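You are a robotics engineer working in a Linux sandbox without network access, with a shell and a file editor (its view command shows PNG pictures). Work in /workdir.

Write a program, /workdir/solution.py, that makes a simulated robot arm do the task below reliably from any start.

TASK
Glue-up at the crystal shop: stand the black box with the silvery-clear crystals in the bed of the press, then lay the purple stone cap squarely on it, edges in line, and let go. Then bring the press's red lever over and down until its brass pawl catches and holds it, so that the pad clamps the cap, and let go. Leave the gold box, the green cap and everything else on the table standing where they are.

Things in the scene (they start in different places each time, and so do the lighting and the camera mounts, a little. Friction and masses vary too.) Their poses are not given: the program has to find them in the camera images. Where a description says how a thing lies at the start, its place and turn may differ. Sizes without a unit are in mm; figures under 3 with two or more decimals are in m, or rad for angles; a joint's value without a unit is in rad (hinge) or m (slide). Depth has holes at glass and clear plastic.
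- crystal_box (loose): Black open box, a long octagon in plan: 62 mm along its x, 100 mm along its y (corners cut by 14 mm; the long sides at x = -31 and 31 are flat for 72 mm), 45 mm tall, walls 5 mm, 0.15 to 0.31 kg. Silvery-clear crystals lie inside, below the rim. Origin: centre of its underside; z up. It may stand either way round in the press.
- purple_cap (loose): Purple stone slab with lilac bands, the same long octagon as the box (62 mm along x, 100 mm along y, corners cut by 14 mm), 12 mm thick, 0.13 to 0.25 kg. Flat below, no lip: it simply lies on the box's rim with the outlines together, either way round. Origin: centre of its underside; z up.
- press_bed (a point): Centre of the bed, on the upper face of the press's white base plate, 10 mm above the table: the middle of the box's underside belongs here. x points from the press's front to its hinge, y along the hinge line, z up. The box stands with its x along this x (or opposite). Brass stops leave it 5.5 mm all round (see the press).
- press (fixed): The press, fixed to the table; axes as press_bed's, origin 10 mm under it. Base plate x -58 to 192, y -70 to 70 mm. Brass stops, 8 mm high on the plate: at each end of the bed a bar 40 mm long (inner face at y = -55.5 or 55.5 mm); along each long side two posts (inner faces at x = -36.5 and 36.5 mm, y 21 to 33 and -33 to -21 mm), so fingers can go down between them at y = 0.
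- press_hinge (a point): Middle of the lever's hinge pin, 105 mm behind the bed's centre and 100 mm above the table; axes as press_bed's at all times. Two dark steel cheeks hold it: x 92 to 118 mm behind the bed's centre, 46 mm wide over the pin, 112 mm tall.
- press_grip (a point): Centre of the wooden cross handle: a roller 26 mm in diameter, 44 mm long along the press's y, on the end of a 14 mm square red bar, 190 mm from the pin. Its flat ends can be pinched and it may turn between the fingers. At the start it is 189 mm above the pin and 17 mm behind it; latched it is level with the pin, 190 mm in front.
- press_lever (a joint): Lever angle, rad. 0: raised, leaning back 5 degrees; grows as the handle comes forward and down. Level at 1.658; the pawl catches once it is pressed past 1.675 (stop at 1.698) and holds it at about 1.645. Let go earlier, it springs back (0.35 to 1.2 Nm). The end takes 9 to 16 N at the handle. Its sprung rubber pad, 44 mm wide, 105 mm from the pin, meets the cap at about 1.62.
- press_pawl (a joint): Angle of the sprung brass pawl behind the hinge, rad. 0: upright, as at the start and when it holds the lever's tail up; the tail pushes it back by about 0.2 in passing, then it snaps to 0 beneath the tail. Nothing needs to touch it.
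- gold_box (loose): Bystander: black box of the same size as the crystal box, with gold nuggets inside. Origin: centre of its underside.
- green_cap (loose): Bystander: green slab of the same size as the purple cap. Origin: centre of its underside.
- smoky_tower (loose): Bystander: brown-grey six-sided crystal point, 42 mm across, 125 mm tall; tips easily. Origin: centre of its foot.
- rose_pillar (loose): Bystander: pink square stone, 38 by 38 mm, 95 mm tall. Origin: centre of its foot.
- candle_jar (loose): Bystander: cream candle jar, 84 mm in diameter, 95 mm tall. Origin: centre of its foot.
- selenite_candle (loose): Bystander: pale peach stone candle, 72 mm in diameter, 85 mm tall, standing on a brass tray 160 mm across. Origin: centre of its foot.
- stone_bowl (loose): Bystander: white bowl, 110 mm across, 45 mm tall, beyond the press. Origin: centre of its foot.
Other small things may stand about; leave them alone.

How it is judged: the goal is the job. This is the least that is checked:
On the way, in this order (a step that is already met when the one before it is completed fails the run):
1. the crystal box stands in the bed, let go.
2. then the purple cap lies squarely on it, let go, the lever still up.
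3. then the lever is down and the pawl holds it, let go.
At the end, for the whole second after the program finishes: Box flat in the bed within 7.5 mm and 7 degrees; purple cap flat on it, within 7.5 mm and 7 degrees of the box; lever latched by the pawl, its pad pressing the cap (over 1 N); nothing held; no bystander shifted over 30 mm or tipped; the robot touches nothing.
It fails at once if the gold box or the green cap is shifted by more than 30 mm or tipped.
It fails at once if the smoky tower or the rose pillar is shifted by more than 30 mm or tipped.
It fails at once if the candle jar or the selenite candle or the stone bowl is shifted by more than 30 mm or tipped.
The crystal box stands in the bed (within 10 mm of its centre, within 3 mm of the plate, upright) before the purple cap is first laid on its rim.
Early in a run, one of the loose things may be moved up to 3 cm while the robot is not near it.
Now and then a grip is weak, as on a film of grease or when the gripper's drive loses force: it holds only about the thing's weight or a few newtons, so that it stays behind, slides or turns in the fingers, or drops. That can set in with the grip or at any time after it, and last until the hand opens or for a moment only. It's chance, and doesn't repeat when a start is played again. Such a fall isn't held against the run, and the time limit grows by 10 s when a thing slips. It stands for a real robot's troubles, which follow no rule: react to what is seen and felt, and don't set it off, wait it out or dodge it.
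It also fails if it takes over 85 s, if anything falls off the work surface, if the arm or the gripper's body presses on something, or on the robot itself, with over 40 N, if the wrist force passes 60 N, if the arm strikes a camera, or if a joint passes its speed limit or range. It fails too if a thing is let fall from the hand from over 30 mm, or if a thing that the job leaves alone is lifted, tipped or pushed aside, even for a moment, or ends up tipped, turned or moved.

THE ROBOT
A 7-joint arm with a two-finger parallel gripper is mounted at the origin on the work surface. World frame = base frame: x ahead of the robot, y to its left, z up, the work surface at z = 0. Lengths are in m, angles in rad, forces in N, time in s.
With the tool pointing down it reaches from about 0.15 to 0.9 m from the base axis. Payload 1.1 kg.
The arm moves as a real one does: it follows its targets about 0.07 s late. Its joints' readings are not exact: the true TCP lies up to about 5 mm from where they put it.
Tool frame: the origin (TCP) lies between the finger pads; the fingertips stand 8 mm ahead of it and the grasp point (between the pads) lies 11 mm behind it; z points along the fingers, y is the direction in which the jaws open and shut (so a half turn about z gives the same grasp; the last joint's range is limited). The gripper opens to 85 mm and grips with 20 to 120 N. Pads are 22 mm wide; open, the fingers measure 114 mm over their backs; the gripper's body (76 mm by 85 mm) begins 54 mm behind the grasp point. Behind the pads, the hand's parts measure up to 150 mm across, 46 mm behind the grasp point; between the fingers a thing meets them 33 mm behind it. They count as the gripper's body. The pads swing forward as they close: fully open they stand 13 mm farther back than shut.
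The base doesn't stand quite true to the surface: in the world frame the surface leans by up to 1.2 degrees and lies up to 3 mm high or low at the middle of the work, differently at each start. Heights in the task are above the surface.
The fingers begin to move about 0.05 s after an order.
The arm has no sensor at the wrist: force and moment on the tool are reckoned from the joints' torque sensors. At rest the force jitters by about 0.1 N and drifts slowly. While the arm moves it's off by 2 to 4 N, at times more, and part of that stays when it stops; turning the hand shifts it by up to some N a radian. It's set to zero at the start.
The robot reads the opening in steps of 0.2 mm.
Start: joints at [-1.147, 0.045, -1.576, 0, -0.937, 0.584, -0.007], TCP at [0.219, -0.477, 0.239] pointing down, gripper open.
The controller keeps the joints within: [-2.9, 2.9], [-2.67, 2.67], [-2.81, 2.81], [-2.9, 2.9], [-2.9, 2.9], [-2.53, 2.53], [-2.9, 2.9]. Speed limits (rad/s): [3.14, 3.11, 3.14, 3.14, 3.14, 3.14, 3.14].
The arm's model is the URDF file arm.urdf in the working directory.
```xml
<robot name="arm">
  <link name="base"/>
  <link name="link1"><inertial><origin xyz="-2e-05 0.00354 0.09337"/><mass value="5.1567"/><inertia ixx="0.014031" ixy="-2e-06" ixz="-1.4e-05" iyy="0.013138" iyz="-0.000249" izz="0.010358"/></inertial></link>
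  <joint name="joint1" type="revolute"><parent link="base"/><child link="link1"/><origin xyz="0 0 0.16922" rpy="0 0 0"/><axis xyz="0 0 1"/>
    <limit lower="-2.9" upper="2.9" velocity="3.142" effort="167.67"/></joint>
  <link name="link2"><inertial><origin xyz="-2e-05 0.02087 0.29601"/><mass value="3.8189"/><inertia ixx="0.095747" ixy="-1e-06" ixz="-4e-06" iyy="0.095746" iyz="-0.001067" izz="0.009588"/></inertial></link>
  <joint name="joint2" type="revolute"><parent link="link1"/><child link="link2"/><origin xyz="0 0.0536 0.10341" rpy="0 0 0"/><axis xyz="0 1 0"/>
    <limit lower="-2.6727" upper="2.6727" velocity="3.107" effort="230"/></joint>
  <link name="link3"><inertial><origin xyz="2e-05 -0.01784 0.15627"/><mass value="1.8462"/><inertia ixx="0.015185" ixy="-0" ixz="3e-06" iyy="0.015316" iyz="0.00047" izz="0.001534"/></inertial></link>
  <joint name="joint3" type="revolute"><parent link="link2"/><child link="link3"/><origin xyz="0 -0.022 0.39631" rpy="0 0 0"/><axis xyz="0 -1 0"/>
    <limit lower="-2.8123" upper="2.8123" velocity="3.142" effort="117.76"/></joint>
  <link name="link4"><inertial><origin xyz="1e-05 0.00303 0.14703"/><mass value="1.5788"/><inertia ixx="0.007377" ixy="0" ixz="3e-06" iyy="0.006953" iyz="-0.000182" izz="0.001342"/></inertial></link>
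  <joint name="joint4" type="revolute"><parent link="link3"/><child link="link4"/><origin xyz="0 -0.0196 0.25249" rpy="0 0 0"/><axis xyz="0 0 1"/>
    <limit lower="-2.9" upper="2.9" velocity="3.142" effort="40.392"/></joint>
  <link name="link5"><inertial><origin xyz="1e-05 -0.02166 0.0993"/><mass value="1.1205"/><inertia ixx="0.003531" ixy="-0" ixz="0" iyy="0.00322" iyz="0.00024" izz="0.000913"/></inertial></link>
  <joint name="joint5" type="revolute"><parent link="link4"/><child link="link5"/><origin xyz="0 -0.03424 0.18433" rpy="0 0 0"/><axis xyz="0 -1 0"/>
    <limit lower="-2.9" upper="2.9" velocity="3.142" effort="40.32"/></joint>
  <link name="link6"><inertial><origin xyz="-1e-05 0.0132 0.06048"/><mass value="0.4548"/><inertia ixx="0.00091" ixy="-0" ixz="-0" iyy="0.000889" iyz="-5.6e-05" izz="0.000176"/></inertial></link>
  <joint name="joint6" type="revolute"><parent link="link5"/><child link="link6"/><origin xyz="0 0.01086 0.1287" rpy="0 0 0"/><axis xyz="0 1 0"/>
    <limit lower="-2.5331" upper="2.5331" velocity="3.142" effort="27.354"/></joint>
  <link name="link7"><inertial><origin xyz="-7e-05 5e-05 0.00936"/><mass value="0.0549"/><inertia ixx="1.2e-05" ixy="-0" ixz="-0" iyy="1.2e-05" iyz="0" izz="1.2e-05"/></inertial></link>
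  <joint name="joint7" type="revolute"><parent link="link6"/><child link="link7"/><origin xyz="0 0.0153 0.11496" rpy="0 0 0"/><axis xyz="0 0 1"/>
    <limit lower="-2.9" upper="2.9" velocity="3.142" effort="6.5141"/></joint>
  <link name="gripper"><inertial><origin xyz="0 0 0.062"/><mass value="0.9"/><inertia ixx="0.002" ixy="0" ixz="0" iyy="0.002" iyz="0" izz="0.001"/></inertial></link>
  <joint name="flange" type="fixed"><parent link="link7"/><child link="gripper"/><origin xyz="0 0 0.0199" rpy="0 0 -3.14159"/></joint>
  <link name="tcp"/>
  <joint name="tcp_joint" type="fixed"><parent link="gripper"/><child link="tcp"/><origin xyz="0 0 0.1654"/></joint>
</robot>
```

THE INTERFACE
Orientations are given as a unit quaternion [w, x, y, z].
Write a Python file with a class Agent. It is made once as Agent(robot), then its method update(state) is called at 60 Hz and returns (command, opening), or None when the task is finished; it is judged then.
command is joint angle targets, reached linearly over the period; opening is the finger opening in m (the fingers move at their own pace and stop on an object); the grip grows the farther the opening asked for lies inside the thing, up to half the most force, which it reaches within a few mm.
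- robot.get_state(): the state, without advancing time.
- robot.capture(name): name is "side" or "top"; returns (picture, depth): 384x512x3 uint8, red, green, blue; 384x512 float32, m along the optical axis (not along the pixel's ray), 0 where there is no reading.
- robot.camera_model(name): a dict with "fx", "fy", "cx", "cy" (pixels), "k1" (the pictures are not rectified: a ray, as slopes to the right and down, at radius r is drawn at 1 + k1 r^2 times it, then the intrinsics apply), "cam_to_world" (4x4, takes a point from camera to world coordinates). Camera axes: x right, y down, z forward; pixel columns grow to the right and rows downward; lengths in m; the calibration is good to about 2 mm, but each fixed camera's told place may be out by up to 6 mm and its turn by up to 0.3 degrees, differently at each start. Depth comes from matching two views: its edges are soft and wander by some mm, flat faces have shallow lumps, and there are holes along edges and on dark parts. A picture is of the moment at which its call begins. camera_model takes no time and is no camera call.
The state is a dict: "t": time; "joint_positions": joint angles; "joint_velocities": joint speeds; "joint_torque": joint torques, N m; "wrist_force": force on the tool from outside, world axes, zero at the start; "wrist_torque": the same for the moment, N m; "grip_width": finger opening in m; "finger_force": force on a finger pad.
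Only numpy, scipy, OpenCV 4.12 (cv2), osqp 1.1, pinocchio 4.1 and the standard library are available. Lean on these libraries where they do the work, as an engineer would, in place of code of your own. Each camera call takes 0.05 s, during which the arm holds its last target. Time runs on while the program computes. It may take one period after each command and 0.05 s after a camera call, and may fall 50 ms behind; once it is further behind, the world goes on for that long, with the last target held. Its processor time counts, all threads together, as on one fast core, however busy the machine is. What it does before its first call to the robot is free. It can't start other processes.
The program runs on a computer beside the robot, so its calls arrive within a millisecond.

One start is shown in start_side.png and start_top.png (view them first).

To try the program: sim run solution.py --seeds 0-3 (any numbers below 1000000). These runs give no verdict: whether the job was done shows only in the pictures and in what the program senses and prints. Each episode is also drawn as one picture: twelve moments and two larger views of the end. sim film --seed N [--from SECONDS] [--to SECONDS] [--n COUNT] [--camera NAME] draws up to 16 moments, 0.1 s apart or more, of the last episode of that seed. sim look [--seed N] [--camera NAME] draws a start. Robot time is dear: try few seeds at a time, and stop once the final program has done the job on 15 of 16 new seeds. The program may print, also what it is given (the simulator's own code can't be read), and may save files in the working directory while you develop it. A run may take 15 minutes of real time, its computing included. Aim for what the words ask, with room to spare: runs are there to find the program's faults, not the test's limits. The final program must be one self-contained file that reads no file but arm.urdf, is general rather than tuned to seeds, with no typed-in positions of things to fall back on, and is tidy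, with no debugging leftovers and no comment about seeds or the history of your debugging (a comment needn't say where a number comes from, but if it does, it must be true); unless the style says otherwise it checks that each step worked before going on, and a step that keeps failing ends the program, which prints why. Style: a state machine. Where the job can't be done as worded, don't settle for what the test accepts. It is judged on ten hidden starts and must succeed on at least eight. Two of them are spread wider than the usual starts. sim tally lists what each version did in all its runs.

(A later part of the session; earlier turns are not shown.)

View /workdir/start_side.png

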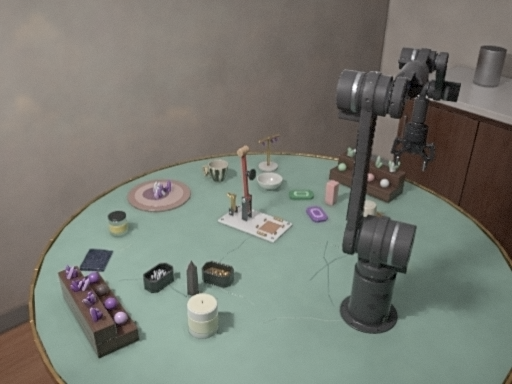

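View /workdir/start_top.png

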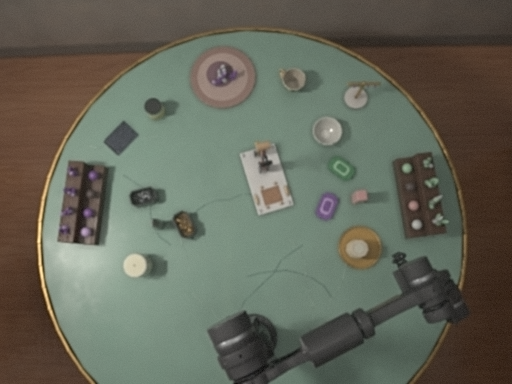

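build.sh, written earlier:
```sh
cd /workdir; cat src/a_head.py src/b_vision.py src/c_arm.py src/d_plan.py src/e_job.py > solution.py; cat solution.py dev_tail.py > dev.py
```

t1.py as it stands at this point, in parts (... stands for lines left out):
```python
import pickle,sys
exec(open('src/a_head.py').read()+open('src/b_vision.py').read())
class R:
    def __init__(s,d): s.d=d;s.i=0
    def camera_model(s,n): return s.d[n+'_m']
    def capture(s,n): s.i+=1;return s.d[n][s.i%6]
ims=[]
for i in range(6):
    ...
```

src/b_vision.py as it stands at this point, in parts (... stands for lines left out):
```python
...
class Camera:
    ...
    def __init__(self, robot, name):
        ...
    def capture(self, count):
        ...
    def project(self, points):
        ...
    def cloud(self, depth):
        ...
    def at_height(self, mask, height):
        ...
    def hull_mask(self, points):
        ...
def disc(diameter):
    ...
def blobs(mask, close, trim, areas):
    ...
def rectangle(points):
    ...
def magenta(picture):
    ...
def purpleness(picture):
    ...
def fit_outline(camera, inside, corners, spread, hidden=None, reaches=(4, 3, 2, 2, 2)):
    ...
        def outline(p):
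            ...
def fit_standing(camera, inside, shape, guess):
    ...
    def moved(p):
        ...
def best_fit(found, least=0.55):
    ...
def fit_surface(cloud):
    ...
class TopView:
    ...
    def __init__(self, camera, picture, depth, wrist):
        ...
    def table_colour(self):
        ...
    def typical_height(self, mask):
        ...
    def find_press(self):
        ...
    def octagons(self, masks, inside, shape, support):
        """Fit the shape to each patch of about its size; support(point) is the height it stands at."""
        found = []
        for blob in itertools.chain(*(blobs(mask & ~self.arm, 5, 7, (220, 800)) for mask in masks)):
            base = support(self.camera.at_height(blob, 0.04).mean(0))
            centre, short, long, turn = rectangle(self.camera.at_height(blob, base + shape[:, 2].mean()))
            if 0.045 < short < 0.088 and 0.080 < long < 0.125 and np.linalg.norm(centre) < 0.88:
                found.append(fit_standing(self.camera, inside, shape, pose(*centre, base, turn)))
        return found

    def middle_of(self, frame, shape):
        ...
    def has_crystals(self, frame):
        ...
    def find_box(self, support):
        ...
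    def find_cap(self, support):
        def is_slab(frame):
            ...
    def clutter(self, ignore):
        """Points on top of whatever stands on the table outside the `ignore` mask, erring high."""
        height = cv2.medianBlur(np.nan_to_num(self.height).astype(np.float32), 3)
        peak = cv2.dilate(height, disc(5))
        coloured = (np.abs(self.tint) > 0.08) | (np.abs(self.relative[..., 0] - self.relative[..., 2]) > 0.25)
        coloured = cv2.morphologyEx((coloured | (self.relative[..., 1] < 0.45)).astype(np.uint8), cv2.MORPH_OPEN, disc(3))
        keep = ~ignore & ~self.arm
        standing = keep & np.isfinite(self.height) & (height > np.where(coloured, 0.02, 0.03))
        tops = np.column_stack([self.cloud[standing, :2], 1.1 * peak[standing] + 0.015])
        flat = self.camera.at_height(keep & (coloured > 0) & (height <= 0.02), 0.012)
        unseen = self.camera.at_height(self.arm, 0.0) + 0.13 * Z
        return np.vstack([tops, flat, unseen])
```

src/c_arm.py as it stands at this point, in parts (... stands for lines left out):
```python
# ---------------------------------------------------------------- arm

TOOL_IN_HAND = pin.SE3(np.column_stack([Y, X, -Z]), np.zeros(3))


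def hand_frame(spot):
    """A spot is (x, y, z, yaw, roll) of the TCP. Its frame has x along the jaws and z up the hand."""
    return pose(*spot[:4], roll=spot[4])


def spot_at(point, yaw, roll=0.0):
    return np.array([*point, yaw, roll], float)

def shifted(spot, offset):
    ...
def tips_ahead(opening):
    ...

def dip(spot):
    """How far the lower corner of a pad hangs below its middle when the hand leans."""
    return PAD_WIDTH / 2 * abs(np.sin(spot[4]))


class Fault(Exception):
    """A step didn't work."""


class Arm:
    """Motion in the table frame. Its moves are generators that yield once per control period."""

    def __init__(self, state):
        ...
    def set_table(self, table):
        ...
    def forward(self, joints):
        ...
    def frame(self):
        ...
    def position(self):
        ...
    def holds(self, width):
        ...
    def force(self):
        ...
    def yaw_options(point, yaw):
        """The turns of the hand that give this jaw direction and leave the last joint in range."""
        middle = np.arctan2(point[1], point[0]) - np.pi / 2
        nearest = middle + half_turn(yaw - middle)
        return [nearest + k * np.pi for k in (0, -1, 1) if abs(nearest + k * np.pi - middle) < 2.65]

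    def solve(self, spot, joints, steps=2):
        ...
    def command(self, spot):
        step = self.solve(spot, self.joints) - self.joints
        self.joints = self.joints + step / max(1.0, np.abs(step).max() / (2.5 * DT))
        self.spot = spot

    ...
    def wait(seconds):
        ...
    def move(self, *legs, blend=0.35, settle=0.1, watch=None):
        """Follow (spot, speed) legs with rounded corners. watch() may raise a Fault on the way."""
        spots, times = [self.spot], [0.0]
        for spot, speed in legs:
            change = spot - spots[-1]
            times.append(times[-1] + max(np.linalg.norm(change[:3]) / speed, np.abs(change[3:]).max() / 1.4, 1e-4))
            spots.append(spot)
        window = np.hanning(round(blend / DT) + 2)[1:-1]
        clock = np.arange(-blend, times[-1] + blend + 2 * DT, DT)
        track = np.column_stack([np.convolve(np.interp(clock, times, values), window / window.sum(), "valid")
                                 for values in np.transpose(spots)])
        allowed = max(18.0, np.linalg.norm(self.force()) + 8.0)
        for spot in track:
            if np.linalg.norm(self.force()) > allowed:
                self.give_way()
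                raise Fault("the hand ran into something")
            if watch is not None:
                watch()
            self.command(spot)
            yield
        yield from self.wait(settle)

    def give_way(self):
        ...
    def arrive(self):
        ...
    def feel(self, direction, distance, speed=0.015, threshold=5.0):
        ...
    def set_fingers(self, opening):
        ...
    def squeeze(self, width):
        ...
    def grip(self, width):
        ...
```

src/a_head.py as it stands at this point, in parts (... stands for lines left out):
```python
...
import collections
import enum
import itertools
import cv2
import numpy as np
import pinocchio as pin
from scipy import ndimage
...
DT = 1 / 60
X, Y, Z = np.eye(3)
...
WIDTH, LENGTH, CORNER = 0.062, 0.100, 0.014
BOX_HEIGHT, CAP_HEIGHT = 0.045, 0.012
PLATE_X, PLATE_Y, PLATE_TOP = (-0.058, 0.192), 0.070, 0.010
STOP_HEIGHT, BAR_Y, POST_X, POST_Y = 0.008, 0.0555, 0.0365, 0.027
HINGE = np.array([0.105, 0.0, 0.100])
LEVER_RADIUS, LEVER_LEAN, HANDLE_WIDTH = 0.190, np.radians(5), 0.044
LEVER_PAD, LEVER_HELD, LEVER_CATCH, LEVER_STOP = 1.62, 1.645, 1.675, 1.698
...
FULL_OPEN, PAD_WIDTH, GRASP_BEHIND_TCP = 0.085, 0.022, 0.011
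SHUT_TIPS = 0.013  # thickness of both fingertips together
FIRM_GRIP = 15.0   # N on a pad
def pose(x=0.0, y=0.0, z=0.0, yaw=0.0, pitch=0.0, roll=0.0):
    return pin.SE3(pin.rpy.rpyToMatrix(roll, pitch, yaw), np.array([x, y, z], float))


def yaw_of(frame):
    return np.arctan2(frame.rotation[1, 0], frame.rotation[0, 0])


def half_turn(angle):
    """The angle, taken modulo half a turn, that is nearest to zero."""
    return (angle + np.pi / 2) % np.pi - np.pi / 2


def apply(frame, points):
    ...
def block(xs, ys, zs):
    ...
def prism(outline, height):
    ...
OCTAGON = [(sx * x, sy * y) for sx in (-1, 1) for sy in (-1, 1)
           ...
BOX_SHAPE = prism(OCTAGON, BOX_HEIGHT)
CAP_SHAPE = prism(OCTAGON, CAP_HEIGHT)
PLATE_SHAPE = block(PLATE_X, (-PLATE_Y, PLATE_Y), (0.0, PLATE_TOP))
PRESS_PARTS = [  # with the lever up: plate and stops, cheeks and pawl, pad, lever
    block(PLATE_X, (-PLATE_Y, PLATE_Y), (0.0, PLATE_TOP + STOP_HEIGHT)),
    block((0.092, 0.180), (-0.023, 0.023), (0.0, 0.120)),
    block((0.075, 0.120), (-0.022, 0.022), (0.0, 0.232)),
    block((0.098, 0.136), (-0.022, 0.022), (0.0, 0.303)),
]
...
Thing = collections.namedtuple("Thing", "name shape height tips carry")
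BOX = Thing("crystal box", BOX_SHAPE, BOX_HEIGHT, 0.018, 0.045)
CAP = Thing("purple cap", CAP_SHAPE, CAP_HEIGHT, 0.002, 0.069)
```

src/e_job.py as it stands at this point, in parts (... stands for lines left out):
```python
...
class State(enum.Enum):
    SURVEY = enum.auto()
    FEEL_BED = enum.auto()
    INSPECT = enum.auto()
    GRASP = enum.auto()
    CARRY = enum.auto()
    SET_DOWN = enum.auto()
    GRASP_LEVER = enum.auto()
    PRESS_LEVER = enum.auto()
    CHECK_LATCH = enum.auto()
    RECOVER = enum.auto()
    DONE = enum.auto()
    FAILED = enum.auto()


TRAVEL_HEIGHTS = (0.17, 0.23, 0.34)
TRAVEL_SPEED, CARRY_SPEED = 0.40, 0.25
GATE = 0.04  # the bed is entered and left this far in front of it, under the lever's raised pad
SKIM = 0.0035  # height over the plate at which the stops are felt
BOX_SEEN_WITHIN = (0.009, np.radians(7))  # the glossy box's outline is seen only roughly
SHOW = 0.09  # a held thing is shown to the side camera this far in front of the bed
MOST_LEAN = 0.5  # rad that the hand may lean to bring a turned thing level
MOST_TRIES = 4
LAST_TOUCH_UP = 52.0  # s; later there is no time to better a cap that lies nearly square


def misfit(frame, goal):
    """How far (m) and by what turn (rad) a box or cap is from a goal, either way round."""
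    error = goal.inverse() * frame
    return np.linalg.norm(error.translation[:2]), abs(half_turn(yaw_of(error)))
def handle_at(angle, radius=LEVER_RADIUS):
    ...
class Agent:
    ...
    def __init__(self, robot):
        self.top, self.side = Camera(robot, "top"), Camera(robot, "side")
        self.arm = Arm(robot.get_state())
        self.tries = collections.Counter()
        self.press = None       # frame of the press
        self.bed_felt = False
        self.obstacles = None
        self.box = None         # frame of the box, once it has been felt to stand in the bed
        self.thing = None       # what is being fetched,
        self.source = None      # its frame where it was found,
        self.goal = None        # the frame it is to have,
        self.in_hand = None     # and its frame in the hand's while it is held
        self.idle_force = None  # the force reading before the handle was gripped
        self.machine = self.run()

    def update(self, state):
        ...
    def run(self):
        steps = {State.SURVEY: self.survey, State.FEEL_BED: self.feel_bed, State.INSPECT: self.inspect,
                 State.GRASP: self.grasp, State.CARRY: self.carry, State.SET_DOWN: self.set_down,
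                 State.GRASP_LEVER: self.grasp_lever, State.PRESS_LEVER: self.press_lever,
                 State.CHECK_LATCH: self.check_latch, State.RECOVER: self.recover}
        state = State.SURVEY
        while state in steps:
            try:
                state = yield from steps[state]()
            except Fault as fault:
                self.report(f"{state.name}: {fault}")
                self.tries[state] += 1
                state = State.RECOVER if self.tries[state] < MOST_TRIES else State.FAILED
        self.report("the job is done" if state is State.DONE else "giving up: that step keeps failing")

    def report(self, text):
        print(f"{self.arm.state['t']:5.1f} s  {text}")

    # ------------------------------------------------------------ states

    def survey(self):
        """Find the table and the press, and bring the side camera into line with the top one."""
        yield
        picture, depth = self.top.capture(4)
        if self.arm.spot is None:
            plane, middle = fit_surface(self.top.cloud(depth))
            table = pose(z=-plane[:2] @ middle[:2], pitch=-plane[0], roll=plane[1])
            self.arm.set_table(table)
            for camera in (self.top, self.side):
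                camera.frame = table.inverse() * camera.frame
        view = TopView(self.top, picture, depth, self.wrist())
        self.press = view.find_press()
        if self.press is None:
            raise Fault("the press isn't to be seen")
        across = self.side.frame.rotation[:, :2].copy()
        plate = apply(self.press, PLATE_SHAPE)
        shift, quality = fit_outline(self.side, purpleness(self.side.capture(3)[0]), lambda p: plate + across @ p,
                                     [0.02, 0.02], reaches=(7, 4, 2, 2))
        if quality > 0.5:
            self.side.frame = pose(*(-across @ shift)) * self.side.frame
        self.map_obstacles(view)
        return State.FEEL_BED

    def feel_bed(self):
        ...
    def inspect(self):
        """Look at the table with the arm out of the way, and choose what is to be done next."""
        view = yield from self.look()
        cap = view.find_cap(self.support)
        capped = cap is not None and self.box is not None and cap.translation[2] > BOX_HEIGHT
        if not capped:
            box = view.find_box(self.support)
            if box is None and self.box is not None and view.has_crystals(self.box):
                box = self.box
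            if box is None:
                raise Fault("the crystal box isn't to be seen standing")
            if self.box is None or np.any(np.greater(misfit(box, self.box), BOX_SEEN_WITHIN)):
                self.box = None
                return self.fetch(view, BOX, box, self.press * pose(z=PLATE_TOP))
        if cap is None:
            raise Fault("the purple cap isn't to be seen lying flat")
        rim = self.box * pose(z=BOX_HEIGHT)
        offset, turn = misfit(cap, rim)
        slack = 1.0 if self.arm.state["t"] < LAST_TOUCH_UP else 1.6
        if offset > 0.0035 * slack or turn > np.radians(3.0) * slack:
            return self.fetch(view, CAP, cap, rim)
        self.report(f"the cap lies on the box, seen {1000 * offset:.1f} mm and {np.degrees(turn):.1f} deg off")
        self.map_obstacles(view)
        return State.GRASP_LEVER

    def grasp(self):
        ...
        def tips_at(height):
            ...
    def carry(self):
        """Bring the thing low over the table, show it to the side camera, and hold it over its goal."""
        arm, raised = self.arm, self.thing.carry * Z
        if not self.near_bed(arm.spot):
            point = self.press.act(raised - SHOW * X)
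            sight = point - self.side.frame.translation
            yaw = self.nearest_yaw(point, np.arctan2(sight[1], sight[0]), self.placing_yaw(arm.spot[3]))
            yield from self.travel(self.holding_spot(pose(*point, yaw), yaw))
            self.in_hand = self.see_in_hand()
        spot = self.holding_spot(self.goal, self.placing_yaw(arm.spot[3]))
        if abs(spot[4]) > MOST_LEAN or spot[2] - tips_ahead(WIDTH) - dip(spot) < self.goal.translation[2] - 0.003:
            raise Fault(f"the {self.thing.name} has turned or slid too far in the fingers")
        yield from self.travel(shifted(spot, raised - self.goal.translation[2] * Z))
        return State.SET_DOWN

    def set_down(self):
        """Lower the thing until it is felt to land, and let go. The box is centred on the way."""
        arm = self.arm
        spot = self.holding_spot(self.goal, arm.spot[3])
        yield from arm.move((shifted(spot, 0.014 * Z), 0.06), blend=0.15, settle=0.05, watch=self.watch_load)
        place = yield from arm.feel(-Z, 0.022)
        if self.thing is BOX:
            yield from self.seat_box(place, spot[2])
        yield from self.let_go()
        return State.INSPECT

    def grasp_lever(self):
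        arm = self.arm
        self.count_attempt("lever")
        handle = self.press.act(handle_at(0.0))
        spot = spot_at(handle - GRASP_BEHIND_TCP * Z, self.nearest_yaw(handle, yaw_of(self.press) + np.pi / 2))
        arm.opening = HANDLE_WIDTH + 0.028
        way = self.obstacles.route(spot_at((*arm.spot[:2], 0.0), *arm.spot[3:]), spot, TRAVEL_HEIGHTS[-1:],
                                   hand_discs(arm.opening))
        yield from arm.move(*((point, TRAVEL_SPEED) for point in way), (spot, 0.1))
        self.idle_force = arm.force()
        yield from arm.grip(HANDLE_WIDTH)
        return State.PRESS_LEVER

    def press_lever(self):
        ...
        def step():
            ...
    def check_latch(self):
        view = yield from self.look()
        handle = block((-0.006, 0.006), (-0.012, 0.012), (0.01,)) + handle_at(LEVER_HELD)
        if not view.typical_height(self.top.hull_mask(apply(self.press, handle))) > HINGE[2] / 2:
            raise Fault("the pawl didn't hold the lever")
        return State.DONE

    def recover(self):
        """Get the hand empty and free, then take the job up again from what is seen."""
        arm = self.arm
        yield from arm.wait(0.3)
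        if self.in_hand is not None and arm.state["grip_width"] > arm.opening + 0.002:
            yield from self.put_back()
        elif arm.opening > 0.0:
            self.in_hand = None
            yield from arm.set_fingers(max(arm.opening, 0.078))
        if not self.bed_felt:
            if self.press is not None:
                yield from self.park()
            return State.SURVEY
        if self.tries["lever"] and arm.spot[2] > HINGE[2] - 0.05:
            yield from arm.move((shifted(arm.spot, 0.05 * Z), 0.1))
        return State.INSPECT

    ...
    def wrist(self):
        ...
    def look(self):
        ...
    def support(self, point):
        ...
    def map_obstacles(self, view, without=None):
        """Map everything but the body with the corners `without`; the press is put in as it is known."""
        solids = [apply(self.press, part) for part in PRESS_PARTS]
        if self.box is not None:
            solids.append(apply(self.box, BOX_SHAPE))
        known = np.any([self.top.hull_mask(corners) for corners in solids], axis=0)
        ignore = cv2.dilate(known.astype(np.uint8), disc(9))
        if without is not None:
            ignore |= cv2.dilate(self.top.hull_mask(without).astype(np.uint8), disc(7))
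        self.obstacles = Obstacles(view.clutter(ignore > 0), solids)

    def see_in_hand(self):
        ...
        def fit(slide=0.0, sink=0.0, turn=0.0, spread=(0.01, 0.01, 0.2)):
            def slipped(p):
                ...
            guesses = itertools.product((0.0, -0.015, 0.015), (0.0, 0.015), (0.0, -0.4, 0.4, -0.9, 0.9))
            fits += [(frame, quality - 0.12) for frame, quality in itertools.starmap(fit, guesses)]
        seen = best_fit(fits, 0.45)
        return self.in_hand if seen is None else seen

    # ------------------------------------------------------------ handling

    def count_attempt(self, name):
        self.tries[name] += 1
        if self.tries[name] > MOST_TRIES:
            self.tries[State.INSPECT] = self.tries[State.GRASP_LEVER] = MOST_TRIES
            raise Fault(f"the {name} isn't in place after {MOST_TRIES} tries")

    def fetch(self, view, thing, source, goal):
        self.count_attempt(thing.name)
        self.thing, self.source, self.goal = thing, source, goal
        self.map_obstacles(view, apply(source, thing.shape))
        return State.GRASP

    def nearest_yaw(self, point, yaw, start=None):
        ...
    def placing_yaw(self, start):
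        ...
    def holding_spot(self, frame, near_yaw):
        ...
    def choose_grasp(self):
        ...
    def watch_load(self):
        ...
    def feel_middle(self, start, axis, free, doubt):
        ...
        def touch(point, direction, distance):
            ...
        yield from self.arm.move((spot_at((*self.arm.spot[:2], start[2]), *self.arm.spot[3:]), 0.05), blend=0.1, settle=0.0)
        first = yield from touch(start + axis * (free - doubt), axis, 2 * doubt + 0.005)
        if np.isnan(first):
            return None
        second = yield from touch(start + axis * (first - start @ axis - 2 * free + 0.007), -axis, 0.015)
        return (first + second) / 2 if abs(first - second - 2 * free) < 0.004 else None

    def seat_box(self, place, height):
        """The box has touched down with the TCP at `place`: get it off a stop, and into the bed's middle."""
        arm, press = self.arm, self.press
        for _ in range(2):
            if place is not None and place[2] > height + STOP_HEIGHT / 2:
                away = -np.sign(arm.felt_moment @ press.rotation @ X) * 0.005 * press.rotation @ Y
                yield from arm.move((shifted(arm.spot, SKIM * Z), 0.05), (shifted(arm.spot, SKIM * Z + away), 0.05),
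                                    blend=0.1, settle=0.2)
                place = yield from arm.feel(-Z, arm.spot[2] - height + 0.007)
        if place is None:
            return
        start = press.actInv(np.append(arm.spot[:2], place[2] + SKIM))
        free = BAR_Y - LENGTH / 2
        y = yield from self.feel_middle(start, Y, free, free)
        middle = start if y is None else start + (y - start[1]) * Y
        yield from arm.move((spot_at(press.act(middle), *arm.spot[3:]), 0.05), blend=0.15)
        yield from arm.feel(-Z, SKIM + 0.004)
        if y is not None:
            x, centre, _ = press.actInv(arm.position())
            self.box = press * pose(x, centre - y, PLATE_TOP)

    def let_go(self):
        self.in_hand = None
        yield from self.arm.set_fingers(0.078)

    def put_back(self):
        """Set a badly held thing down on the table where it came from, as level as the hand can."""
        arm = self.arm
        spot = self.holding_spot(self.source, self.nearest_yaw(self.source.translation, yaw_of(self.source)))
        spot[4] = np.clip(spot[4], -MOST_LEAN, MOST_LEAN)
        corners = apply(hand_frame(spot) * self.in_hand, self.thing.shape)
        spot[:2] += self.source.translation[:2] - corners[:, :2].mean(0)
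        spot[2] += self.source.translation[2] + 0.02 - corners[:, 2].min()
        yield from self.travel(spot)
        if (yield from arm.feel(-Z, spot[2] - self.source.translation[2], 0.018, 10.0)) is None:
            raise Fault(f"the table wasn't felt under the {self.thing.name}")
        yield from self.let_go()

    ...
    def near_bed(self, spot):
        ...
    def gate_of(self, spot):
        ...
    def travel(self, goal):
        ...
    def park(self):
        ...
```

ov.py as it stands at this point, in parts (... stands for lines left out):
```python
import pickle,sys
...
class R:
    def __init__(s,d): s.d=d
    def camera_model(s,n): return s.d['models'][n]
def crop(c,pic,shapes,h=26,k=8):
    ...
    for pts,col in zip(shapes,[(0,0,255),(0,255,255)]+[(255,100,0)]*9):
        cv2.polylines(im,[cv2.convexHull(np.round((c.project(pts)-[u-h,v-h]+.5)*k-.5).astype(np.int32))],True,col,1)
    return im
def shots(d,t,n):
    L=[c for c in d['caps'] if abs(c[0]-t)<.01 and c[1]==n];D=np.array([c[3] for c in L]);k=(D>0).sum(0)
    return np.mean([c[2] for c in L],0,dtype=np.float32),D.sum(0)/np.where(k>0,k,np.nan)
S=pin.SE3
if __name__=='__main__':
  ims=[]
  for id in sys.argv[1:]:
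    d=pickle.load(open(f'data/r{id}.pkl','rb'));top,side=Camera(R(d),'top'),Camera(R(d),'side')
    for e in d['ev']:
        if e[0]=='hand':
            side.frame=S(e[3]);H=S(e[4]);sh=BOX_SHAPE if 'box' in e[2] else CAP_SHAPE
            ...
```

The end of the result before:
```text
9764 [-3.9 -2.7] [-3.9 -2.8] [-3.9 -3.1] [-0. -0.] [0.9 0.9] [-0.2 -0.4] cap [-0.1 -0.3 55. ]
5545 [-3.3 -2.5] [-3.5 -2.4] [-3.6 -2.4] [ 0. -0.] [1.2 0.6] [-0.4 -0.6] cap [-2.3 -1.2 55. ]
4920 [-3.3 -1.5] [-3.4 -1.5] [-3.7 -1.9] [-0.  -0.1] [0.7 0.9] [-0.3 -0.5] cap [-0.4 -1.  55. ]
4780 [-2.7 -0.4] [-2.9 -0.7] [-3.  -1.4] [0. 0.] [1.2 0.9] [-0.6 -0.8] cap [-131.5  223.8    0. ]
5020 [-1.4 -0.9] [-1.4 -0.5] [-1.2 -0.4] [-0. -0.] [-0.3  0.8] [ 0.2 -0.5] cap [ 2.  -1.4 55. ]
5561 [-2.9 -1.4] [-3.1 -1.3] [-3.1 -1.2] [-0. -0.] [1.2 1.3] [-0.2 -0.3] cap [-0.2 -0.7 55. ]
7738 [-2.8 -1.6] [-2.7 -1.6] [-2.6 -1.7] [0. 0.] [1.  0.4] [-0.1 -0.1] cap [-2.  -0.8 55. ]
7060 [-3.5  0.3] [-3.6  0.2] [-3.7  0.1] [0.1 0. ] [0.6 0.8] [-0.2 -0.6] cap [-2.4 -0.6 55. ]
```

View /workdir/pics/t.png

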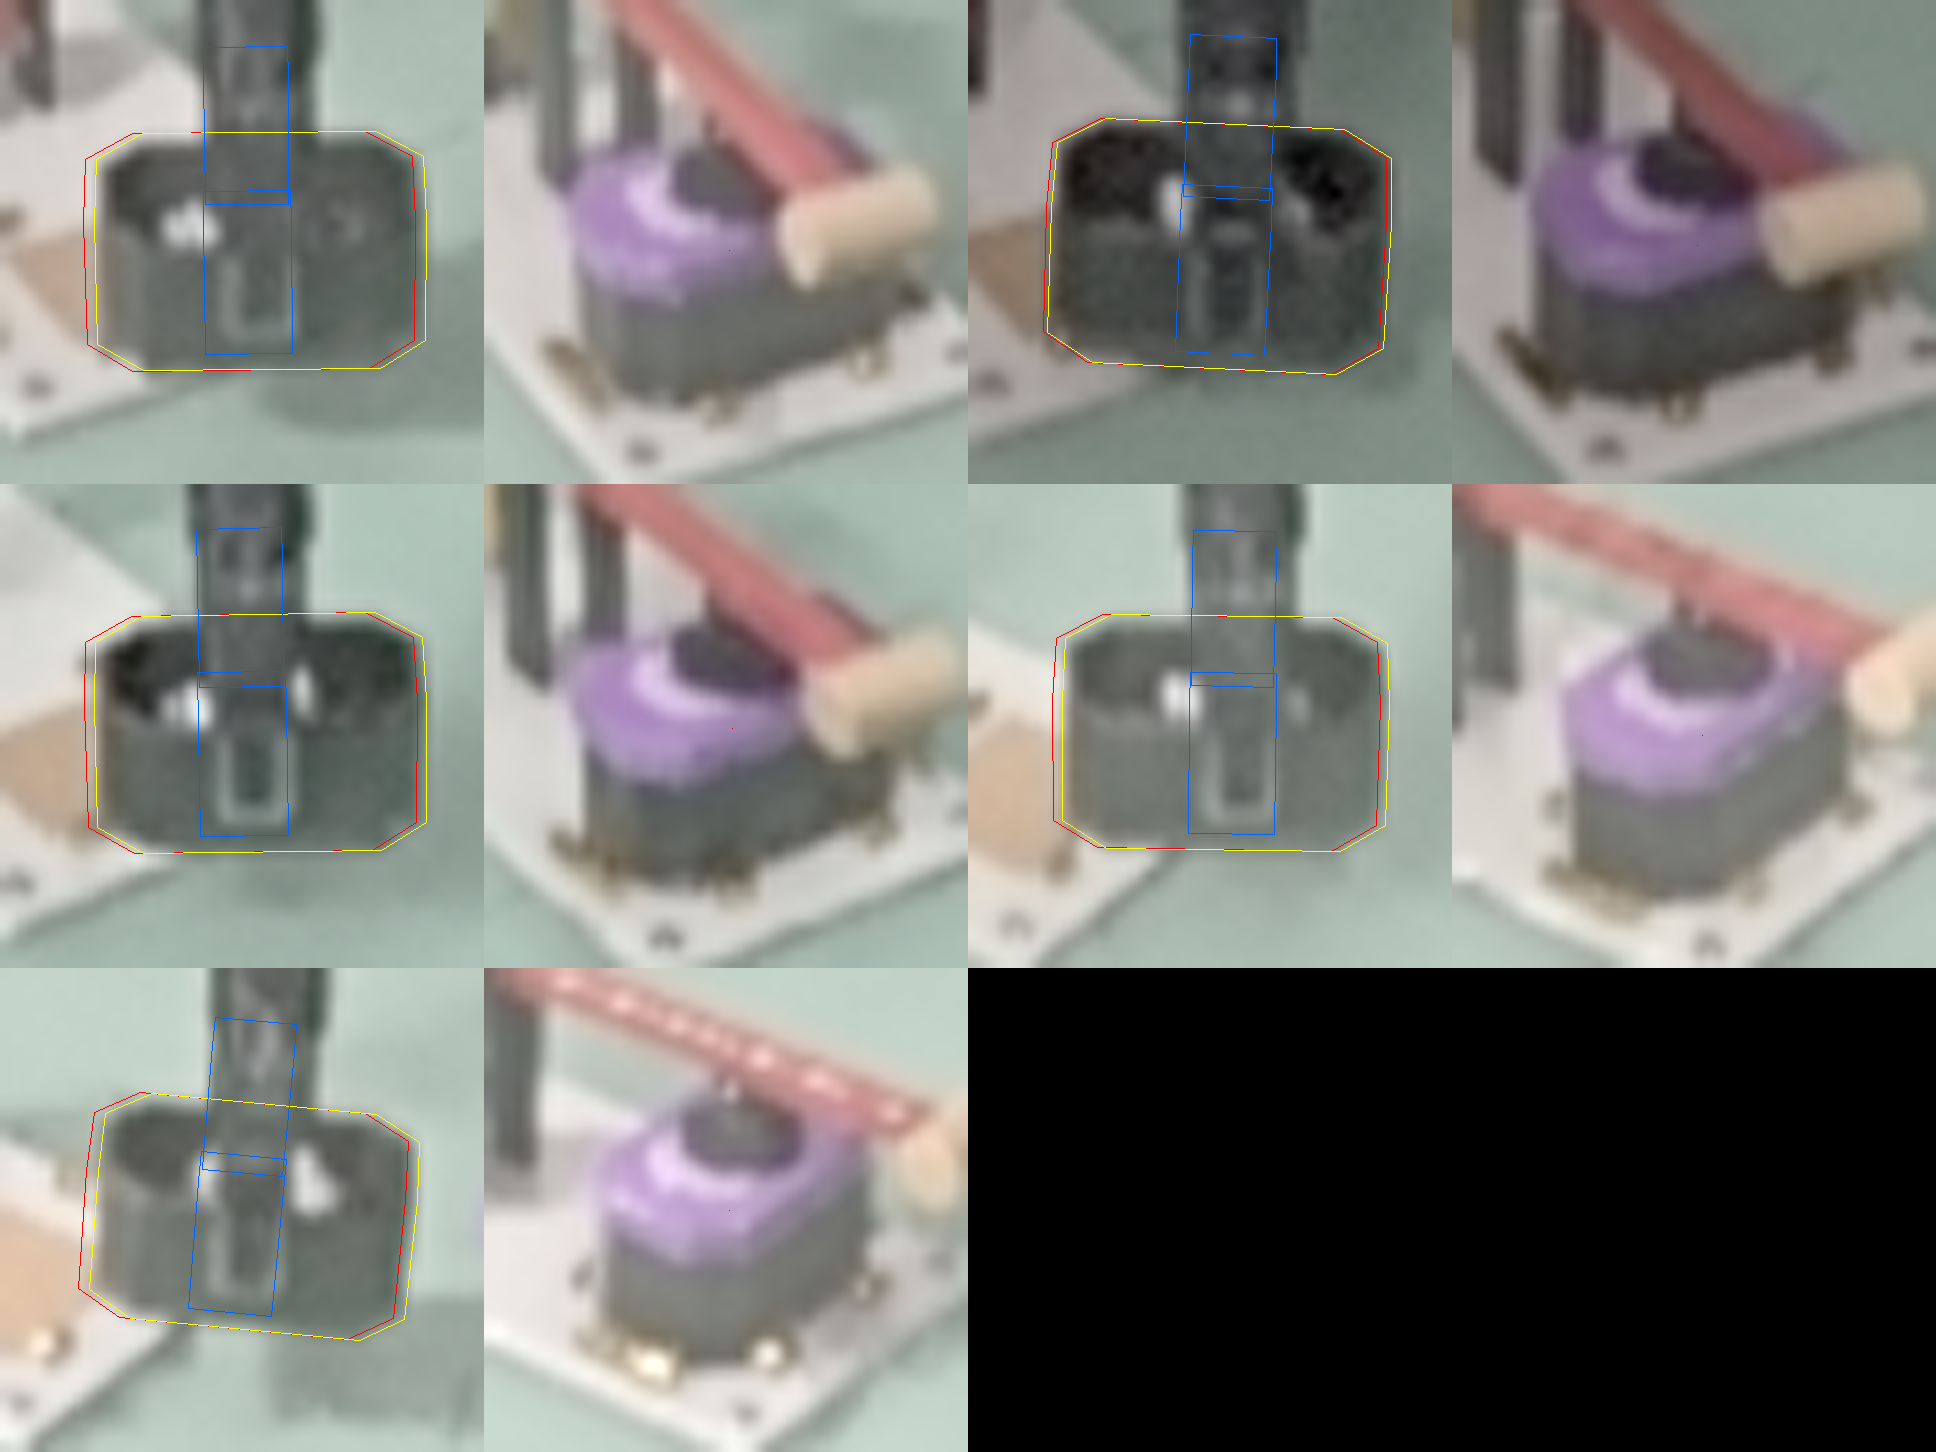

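```bash
cd /workdir; python3 - <<'E'
s=open('src/b_vision.py').read()
s=s.replace('''        for blob in itertools.chain(*(blobs(mask & ~self.arm, 5, 7, (220, 800)) for mask in masks)):
''','''        for blob in itertools.chain(*(blobs(mask, 5, 7, (220, 800)) for mask in masks)):
            if self.arm[blob].any():
                continue
''')
s=s.replace('''        unseen = self.camera.at_height(self.arm, 0.0) + 0.13 * Z
        return np.vstack([tops, flat, unseen])''','''        return np.vstack([tops, flat])''')
open('src/b_vision.py','w').write(s)

s=open('src/c_arm.py').read()
s=s.replace('''            change = spot - spots[-1]
            times.append(times[-1] + max(np.linalg.norm(change[:3]) / speed, np.abs(change[3:]).max() / 1.4, 1e-4))
''','''            change = spot - spots[-1]
            swing = bearing_of(spot) - bearing_of(spots[-1])
            turn = max(abs(swing), abs(change[3] - swing), 2 * abs(change[4]))
            times.append(times[-1] + max(np.linalg.norm(change[:3]) / speed, turn / TURN_SPEED, 1e-4))
''').replace("np.arctan2(point[1], point[0]) - np.pi / 2","bearing_of(point) - np.pi / 2")
s=s.replace("np.zeros(3))\n\n\ndef hand_frame","np.zeros(3))\nTURN_SPEED, MOST_JOINT_SPEED = 1.3, 2.5  # rad/s\n\n\ndef hand_frame").replace("(2.5 * DT)","(MOST_JOINT_SPEED * DT)")
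s=s.replace('''    """A step didn't work."""
''','''    """A step didn't work; it may be tried again."""


class GiveUp(Exception):
    """The job can't be finished."""
''')
open('src/c_arm.py','w').write(s)
s=open('src/a_head.py').read()
s=s.replace("def half_turn(","def bearing_of(point):\n    return np.arctan2(point[1], point[0])\n\n\ndef half_turn(")
open('src/a_head.py','w').write(s)

s=open('src/e_job.py').read()
s=s.replace("np.arctan2(sight[1], sight[0])","bearing_of(sight)")
a=s.index("        state = State.SURVEY\n");b=s.index("    def report(")
s=s[:a]+'''        state = State.SURVEY
        try:
            while state is not State.DONE:
                try:
                    state = yield from steps[state]()
                except Fault as fault:
                    self.report(f"{state.name}: {fault}")
                    self.count(state, f"{state.name} keeps failing")
                    state = State.RECOVER
            self.report("the job is done")
        except GiveUp as reason:
            self.report(f"giving up: {reason}")

    def count(self, what, reason):
        self.tries[what] += 1
        if self.tries[what] > MOST_TRIES:
            raise GiveUp(reason)

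'''+s[b:]
s=s.replace("    FAILED = enum.auto()\n","")
a=s.index("    def count_attempt(");b=s.index("    def fetch(")
s=s[:a]+s[b:]
s=s.replace('self.count_attempt(thing.name)','self.count(thing.name, f"the {thing.name} can\'t be got into place")').replace('self.count_attempt("lever")','self.count("lever", "the lever can\'t be latched")')
s=s.replace('''        view = TopView(self.top, picture, depth, self.wrist())
        self.press = view.find_press()''','''        self.first_view = view = TopView(self.top, picture, depth, self.wrist())
        self.press = view.find_press()''')
s=s.replace("        self.press = None       #","        self.first_view = None  # fills in what the parked arm hides\n        self.press = None       #")
s=s.replace('''        self.obstacles = Obstacles(view.clutter(ignore > 0), solids)
''','''        unseen = self.top.at_height(view.arm & self.first_view.arm, 0.0) + TALLEST_BYSTANDER * Z
        clutter = [view.clutter(ignore > 0), self.first_view.clutter((ignore > 0) | ~view.arm), unseen]
        self.obstacles = Obstacles(np.vstack(clutter), solids)
''')
s=s.replace("MOST_TRIES = 4\n","TALLEST_BYSTANDER = 0.125\nMOST_TRIES = 4\n")
s=s.replace('''        place = yield from arm.feel(-Z, 0.022)
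        if self.thing is BOX:
            yield from self.seat_box(place, spot[2])
''','''        if self.thing is BOX:
            yield from self.seat_box()
        else:
            yield from arm.feel(-Z, 0.024)
''')
a=s.index("    def seat_box(");b=s.index("    def let_go(")
s=s[:a]+'''    def seat_box(self):
        """Lower the box into the bed, feel for both end stops with it, and stand it midway between them."""
        arm, press = self.arm, self.press
        free = BAR_Y - LENGTH / 2
        for _ in range(3):
            place = yield from arm.feel(-Z, 0.028)
            if place is None:
                return
            start = press.actInv(np.append(arm.spot[:2], place[2] + SKIM))
            loaded_end = np.sign(arm.felt_moment @ press.rotation @ X)
            middle = yield from self.feel_middle(start, Y, free, free)
            shift = -loaded_end * free if middle is None else middle - start[1]  # None: it stood on a stop
            yield from arm.move((spot_at(press.act(start + shift * Y), *arm.spot[3:]), 0.05), blend=0.15)
            if middle is not None:
                yield from arm.feel(-Z, SKIM + 0.004)
                x, y, _ = press.actInv(arm.position())
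                self.box = press * pose(x, y - middle, PLATE_TOP)
                return
        yield from arm.feel(-Z, 0.028)

'''+s[b:]
s=s.replace('''        if not view.typical_height(self.top.hull_mask(apply(self.press, handle))) > HINGE[2] / 2:
            raise Fault("the pawl didn't hold the lever")
        return State.DONE
''','''        if abs(view.typical_height(self.top.hull_mask(apply(self.press, handle))) - HINGE[2]) < 0.05:
            return State.DONE
        self.report("the lever isn't down")
        return State.INSPECT
''')
s=s.replace('''        if self.tries["lever"] and arm.spot[2] > HINGE[2] - 0.05:
            yield from arm.move((shifted(arm.spot, 0.05 * Z), 0.1))
        return State.INSPECT
''','''        return State.CHECK_LATCH if self.tries["lever"] else State.INSPECT
''')
s=s.replace("self.source.translation[2] + 0.02 - corners","self.source.translation[2] + 0.035 - corners")
s=s.replace("offset > 0.0035 * slack","offset > 0.004 * slack").replace("else 1.6","else 1.4").replace("np.radians(3.0) * slack","np.radians(3.5) * slack")
s=s.replace("SHOW = 0.09 ","SHOW = 0.10 ")
open('src/e_job.py','w').write(s)
E
sh build.sh
cat > t7.py <<'E'
exec(open('ov.py').read().split("if __name__")[0])
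import glob,time
for f in sorted(glob.glob('data/r*.pkl')):
    d=pickle.load(open(f,'rb'));top=Camera(R(d),'top');L=[e for e in d['ev'] if e[0]=='look']
    t0=min(c[0] for c in d['caps']);prev=None;o=[]
    for k,e in enumerate([('look',t0,L[0][2],np.array([.22,-.475,.54]),L[0][4],None)]+L):
        top.frame=S(e[2]);P=S(e[4]);t=time.time();v=TopView(top,*shots(d,e[1],'top'),e[3]);a=Agent.__new__(Agent);a.press=P;a.box=None if e[5] is None else S(e[5])
        b=v.find_box(a.support);c=v.find_cap(a.support);t=time.time()-t
        h=top.hull_mask(apply(P,block((-0.006, 0.006), (-0.012, 0.012), (0.01,)) + handle_at(LEVER_HELD)))
        mv=[]
        if prev is not None and k<3:
            m=(np.abs(v.picture-prev.picture).max(-1)>25)&~v.arm&~prev.arm
            mv=[top.at_height(x,0).mean(0)[:2].round(2).tolist() for x in blobs(m,3,3,(25,3000))]
        o.append('%.0fs box%s cap%s h%.2f %s'%(e[1],'+' if b is not None else '-','+' if c is not None else '-',v.typical_height(h),mv or ''));prev=v
    print(f[6:10],' | '.join(o),round(t,2))
E
python3 t7.py
```

```text
1844 0s box+ cap+ h0.00  | 13s box+ cap+ h0.00 [[0.56, 0.3]] | 28s box+ cap+ h0.00 [[0.54, 0.29], [0.46, 0.06]] | 40s box- cap+ h0.00  | 51s box+ cap+ h0.10  0.11
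2291 0s box+ cap+ h0.00  | 13s box+ cap+ h0.00 [[0.51, 0.16]] | 26s box+ cap+ h0.00 [[0.52, 0.16]] | 40s box+ cap+ h-0.00  | 56s box+ cap+ h0.00  | 70s box- cap+ h0.00  | 81s box- cap+ h0.10  0.11
4780 0s box+ cap+ h0.00  | 13s box+ cap+ h0.00 [[0.62, -0.34]] | 29s box+ cap+ h0.00 [[0.62, -0.35], [0.52, -0.01]] | 36s box+ cap+ h0.00  | 50s box+ cap+ h0.00  | 51s box+ cap+ h0.00  0.13
4920 0s box+ cap+ h0.00  | 13s box+ cap+ h0.00 [[0.57, 0.32]] | 29s box+ cap+ h0.00 [[0.56, 0.31], [0.54, 0.02], [0.52, -0.07]] | 42s box- cap+ h-0.00  | 54s box+ cap+ h0.10  0.11
5020 0s box+ cap+ h0.00  | 13s box+ cap+ h0.01 [[0.56, 0.48], [0.49, 0.43], [0.44, -0.32], [0.41, -0.35], [-0.09, -0.52], [-0.11, -0.6]] | 14s box+ cap+ h0.00  | 31s box+ cap+ h0.00  | 48s box- cap+ h0.00  | 60s box- cap+ h0.10  0.12
5545 0s box+ cap+ h-0.00  | 14s box+ cap+ h-0.00 [[0.42, -0.31], [0.15, -0.34]] | 29s box+ cap+ h-0.00 [[0.46, 0.07], [0.46, -0.02], [0.4, -0.32]] | 43s box- cap+ h-0.00  | 55s box- cap+ h0.10  0.11
5561 0s box+ cap+ h0.00  | 13s box+ cap+ h0.01 [[0.58, -0.29], [0.5, -0.32], [0.21, -0.32]] | 29s box+ cap+ h0.01 [[0.49, 0.02], [0.48, -0.07], [0.36, 0.34]] | 42s box- cap+ h0.00  | 54s box- cap+ h0.09  0.12
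7060 0s box+ cap+ h-0.00  | 12s box+ cap+ h-0.00 [[0.51, -0.3]] | 28s box+ cap+ h-0.00 [[0.5, -0.29], [0.46, -0.11], [0.44, -0.19]] | 41s box- cap+ h0.00  | 54s box+ cap+ h0.10  0.12
7738 0s box+ cap+ h0.00  | 13s box+ cap+ h0.00 [[0.42, -0.25]] | 28s box+ cap+ h0.00 [[0.53, 0.04], [0.55, -0.05], [0.43, -0.26]] | 43s box- cap+ h0.00  | 55s box- cap+ h0.10  0.15
9764 0s box+ cap+ h-0.00  | 13s box+ cap+ h0.00 [[0.53, -0.32], [0.13, -0.35]] | 28s box+ cap+ h0.00 [[0.56, 0.28], [0.45, 0.05], [0.43, -0.04]] | 42s box- cap+ h0.00  | 53s box- cap+ h0.10  0.12
```

```bash
cd /workdir; cat > inj_tail.py <<'E'


_B=Agent
class Agent(_B):
    # (state, thing, seconds into the state, duration, opening)
    def __init__(s,robot):
        super().__init__(robot);s.plan=[list(p) for p in PLAN.get(s.id,[])];s.last=None;s.active=None;s.first=set()
    def see_in_hand(s):
        r=super().see_in_hand()
        if s.id in BIAS and s.thing is BOX:
            return pose(0,BIAS[s.id]*np.sign(s.arm.frame().rotation[:,1]@s.press.rotation[:,1]))*r
        return r
    def choose_grasp(s):
        sp,o=super().choose_grasp()
        if (s.id,s.thing.name) in OFF and s.thing.name not in s.first:
            s.first.add(s.thing.name);d,r=OFF[s.id,s.thing.name];sp[:3]+=hand_frame(sp).rotation[:,1]*d;sp[4]=r;sp[2]+=dip(sp)
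        return sp,o
    def update(s,st):
        r=super().update(st)
        if r is None: return r
        if s.tag!=s.last: s.last=s.tag;s.t0=st['t']
        for p in s.plan:
            if p[0]==s.tag and p[1] in s.thing.name and st['t']-s.t0>p[2]:
                s.plan.remove(p);s.active=(st['t']+p[3],p[4]);print('  INJECT %.1f'%st['t'],p);break
        if s.active:
            if st['t']>s.active[0] or r[1]>.07: s.active=None
            elif st['grip_width']>s.active[1]-.0012 and st['finger_force']==0 and st['t']>s.active[0]-8.5 and s.active[0]-st['t']>2: s.active=None
            else: return r[0],s.active[1]
        return r
E
cat > inj.sh <<'E'
cd /workdir; sh build.sh; (cat dev.py; echo; cat plan.txt inj_tail.py) > inj.py
E
cat > plan.txt <<'E'
PLAN={'2291':[('carry','box',1.0,9,.06195)],'9764':[('carry','cap',1.0,.5,.0618)],'5545':[('press_lever','',2.0,.4,.046)],
'4920':[('carry','box',2.3,.3,.066),('carry','cap',1.5,.3,.066)]}
BIAS={'4780':-.005}
OFF={('9764','purple cap'):(.012,0)}
E
sh inj.sh; sim run inj.py --seeds 0,2,3,4,5
```

```text
seed 0: stopped at 85.00 s: out of time (85.0 s, 0.91 s of it while the program computed)
  peaks (forces smoothed over 0.04 s; joint_speed as a share of its limit): {'wrist_N': 17.92, 'joint_speed': 0.48}
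  printed:
    id 2291
      10.4 felt table ([-8.3, -4.6, 1.6], [0.7, 0.0, 0.0]) press ([555.3, -42.4, 0.0], [0.0, 0.0, -0.0])
      grasp slide 0 roll 0.00 open 85 gap 90
      16.9 grasped ([509.7, 162.9, 0.0], [0.0, -0.0, 158.3]) 0.06125 61
      INJECT 17.9 ['carry', 'box', 1.0, 9, 0.06195]
      in hand ([0.0, 0.0, -20.3], [0.0, -0.0, 0.0]) -> ([0.0, 0.8, -20.3], [0.0, -0.0, 0.0]) q 0.98 0.98
      box was off by None
      box was off by None
      box was off by None
      let go at ([-0.1, -5.5, -5.7], [0.0, -0.1, -180.0])
      grasp slide 0 roll 0.00 open 85 gap -4
      39.3 grasped ([559.0, -46.7, 10.0], [0.0, 0.0, -179.4]) 0.06125 64
      box was off by None
      box was off by None
      box was off by None
      let go at ([-0.4, -5.4, 9.6], [-0.0, -0.1, 180.0])
      grasp slide 0 roll 0.00 open 85 gap -4
      59.2 grasped ([558.7, -47.4, 10.0], [0.0, 0.0, -179.5]) 0.06125 62
      box was off by None
      box was off by None
      box was off by None
      let go at ([-0.6, -5.3, 9.5], [-0.0, -0.1, -180.0])
      grasp slide 0 roll 0.00 open 85 gap -4
      78.0 grasped ([558.8, -47.2, 10.0], [0.0, 0.0, -179.7]) 0.06125 62
      box was off by None
seed 2: ran (55.53 s, 0.97 s of it while the program computed)
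  peaks (forces smoothed over 0.04 s; joint_speed as a share of its limit): {'wrist_N': 31.7, 'joint_speed': 0.46}
  printed:
    id 9764
      10.8 felt table ([-11.3, -4.3, -4.3], [0.8, -0.3, 0.0]) press ([443.8, 61.5, 0.0], [0.0, 0.0, -14.1])
      grasp slide 0 roll 0.00 open 85 gap 18
      17.3 grasped ([556.2, 292.2, 0.0], [0.0, -0.0, 9.1]) 0.06125 61
      in hand ([0.0, 0.0, -20.3], [0.0, -0.0, 0.0]) -> ([0.0, 2.2, -20.7], [-0.0, -0.0, 0.0]) q 0.79 0.79
      box was off by 3.8
      let go at ([0.8, -3.5, 8.6], [-0.0, 0.0, 180.0])
      grasp slide 0 roll 0.00 open 85 gap 45
      33.7 grasped ([539.7, -301.3, 0.3], [0.0, -0.0, 52.8]) 0.06027 64
      INJECT 34.7 ['carry', 'cap', 1.0, 0.5, 0.0618]
      in hand ([0.0, -12.0, -4.3], [0.0, -0.0, 0.0]) -> ([0.0, -11.2, -6.1], [4.0, -0.0, 0.0]) q 0.82 0.88
      let go at ([1.1, 0.3, 56.4], [-0.0, 0.0, 180.0])
     41.9 s  the cap lies on the box, seen 0.8 mm and 0.0 deg off
     53.7 s  the job is done
seed 3: stopped at 49.48 s: the arm or the gripper's body pressed on something with over 40 N (gripper body on press_lever_c2) (49.48 s, 0.92 s of it while the program computed)
  peaks (forces smoothed over 0.04 s; joint_speed as a share of its limit): {'wrist_N': 27.14, 'joint_speed': 0.47}
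  printed:
    id 5545
      11.7 felt table ([-3.6, 1.4, -13.0], [0.1, -1.1, 0.0]) press ([465.2, 80.8, 0.0], [0.0, -0.0, 2.6])
      grasp slide 0 roll 0.00 open 85 gap 94
      18.1 grasped ([405.3, -294.9, 0.0], [0.0, -0.0, 23.2]) 0.06125 61
      in hand ([0.0, 0.0, -20.3], [0.0, -0.0, 0.0]) -> ([0.0, -0.1, -20.7], [0.0, -0.0, 0.0]) q 0.91 0.91
      box was off by 3.7
      let go at ([0.2, -3.7, 10.2], [-0.0, -0.0, 180.0])
      grasp slide 0 roll 0.00 open 85 gap 56
      35.0 grasped ([631.4, -299.9, -0.6], [0.0, -0.0, 77.9]) 0.06027 64
      in hand ([0.0, 0.0, -4.3], [0.0, -0.0, 0.0]) -> ([0.0, 0.5, -4.6], [0.0, -0.0, 0.0]) q 0.96 0.96
      let go at ([0.3, -0.1, 55.5], [0.0, -0.0, -180.0])
     43.5 s  the cap lies on the box, seen 3.0 mm and 0.6 deg off
      INJECT 49.4 ['press_lever', '', 2.0, 0.4, 0.046]
seed 4: ran (73.62 s, 1.6 s of it while the program computed)
  peaks (forces smoothed over 0.04 s; joint_speed as a share of its limit): {'wrist_N': 30.11, 'joint_speed': 0.46}
  printed:
    id 4920
      11.2 felt table ([1.1, -2.6, 9.2], [-0.3, 0.8, 0.0]) press ([534.5, 32.9, 0.0], [0.0, 0.0, -14.8])
      grasp slide 0 roll 0.00 open 85 gap 47
      18.0 grasped ([558.2, 327.9, 0.0], [0.0, -0.0, 73.1]) 0.06125 62
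      in hand ([0.0, 0.0, -20.3], [0.0, -0.0, 0.0]) -> ([0.0, 4.4, -20.4], [0.0, -0.0, 0.0]) q 0.85 0.85
      INJECT 20.4 ['carry', 'box', 2.3, 0.3, 0.066]
     20.9 s  CARRY: the crystal box slipped out of the fingers
      grasp slide 0 roll 0.00 open 85 gap 79
      27.1 grasped ([432.8, 57.1, 0.0], [0.0, -0.0, 140.5]) 0.06125 60
      in hand ([0.0, 0.0, -20.3], [0.0, -0.0, 0.0]) -> ([0.0, 0.8, -20.6], [0.0, -0.0, 0.0]) q 0.83 0.83
      box was off by 3.3
      let go at ([0.7, -3.0, 9.4], [-0.0, 0.1, 180.0])
      grasp slide 0 roll 0.00 open 85 gap 32
      43.4 grasped ([491.6, -274.3, -0.4], [0.0, -0.0, 13.0]) 0.06027 63
      INJECT 44.9 ['carry', 'cap', 1.5, 0.3, 0.066]
     45.3 s  CARRY: the purple cap slipped out of the fingers
      grasp slide 0 roll 0.00 open 85 gap 30
      52.5 grasped ([460.3, -58.4, -0.3], [0.0, -0.0, 154.2]) 0.060759999999999995 64
      in hand ([0.0, 0.0, -4.3], [0.0, -0.0, 0.0]) -> ([0.0, -0.6, -1.7], [-6.0, -0.0, 0.0]) q 0.72 0.81
      let go at ([0.7, 0.2, 54.8], [0.0, -0.0, 180.0])
     59.6 s  the cap lies on the box, seen 1.9 mm and 0.9 deg off
     71.8 s  the job is done
seed 5: ran (59.86 s, 1.14 s of it while the program computed)
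  peaks (forces smoothed over 0.04 s; joint_speed as a share of its limit): {'wrist_N': 25.78, 'joint_speed': 0.47}
  printed:
    id 4780
      11.0 felt table ([-2.6, -3.4, -1.7], [1.1, 0.1, 0.0]) press ([528.2, 8.0, 0.0], [0.0, 0.0, -7.7])
      grasp slide 0 roll 0.00 open 85 gap 61
      17.9 grasped ([631.9, -329.9, 0.0], [0.0, -0.0, 126.2]) 0.06125 61
      in hand ([0.0, 0.0, -20.3], [0.0, -0.0, 0.0]) -> ([0.0, 0.3, -20.4], [-0.0, -0.0, 0.0]) q 0.93 0.93
      box was off by None
      box was off by 3.4
      let go at ([0.4, -8.8, 8.2], [-0.0, 0.0, 180.0])
      grasp slide 0 roll 0.00 open 85 gap 11
     35.9 s  GRASP: the fingers closed to 47 mm, not 62
      grasp slide 0 roll 0.00 open 85 gap 2
      43.6 grasped ([524.7, 8.5, 10.0], [0.0, -0.0, 169.9]) 0.06125 60
      box was off by 0.7
      let go at ([0.3, -0.6, 9.7], [-0.0, 0.0, 180.0])
      grasp slide 0 roll 0.00 open 85 gap 11
     55.7 s  GRASP: the fingers closed to 47 mm, not 62
     58.3 s  giving up: the crystal box can't be got into place
seed 0 drawn, picture: /workdir/pics/film_25_0.png
seed 2 drawn, picture: /workdir/pics/film_25_2.png
seed 3 drawn, picture: /workdir/pics/film_25_3.png
seed 4 drawn, picture: /workdir/pics/film_25_4.png
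seed 5 drawn, picture: /workdir/pics/film_25_5.png
5 run
```

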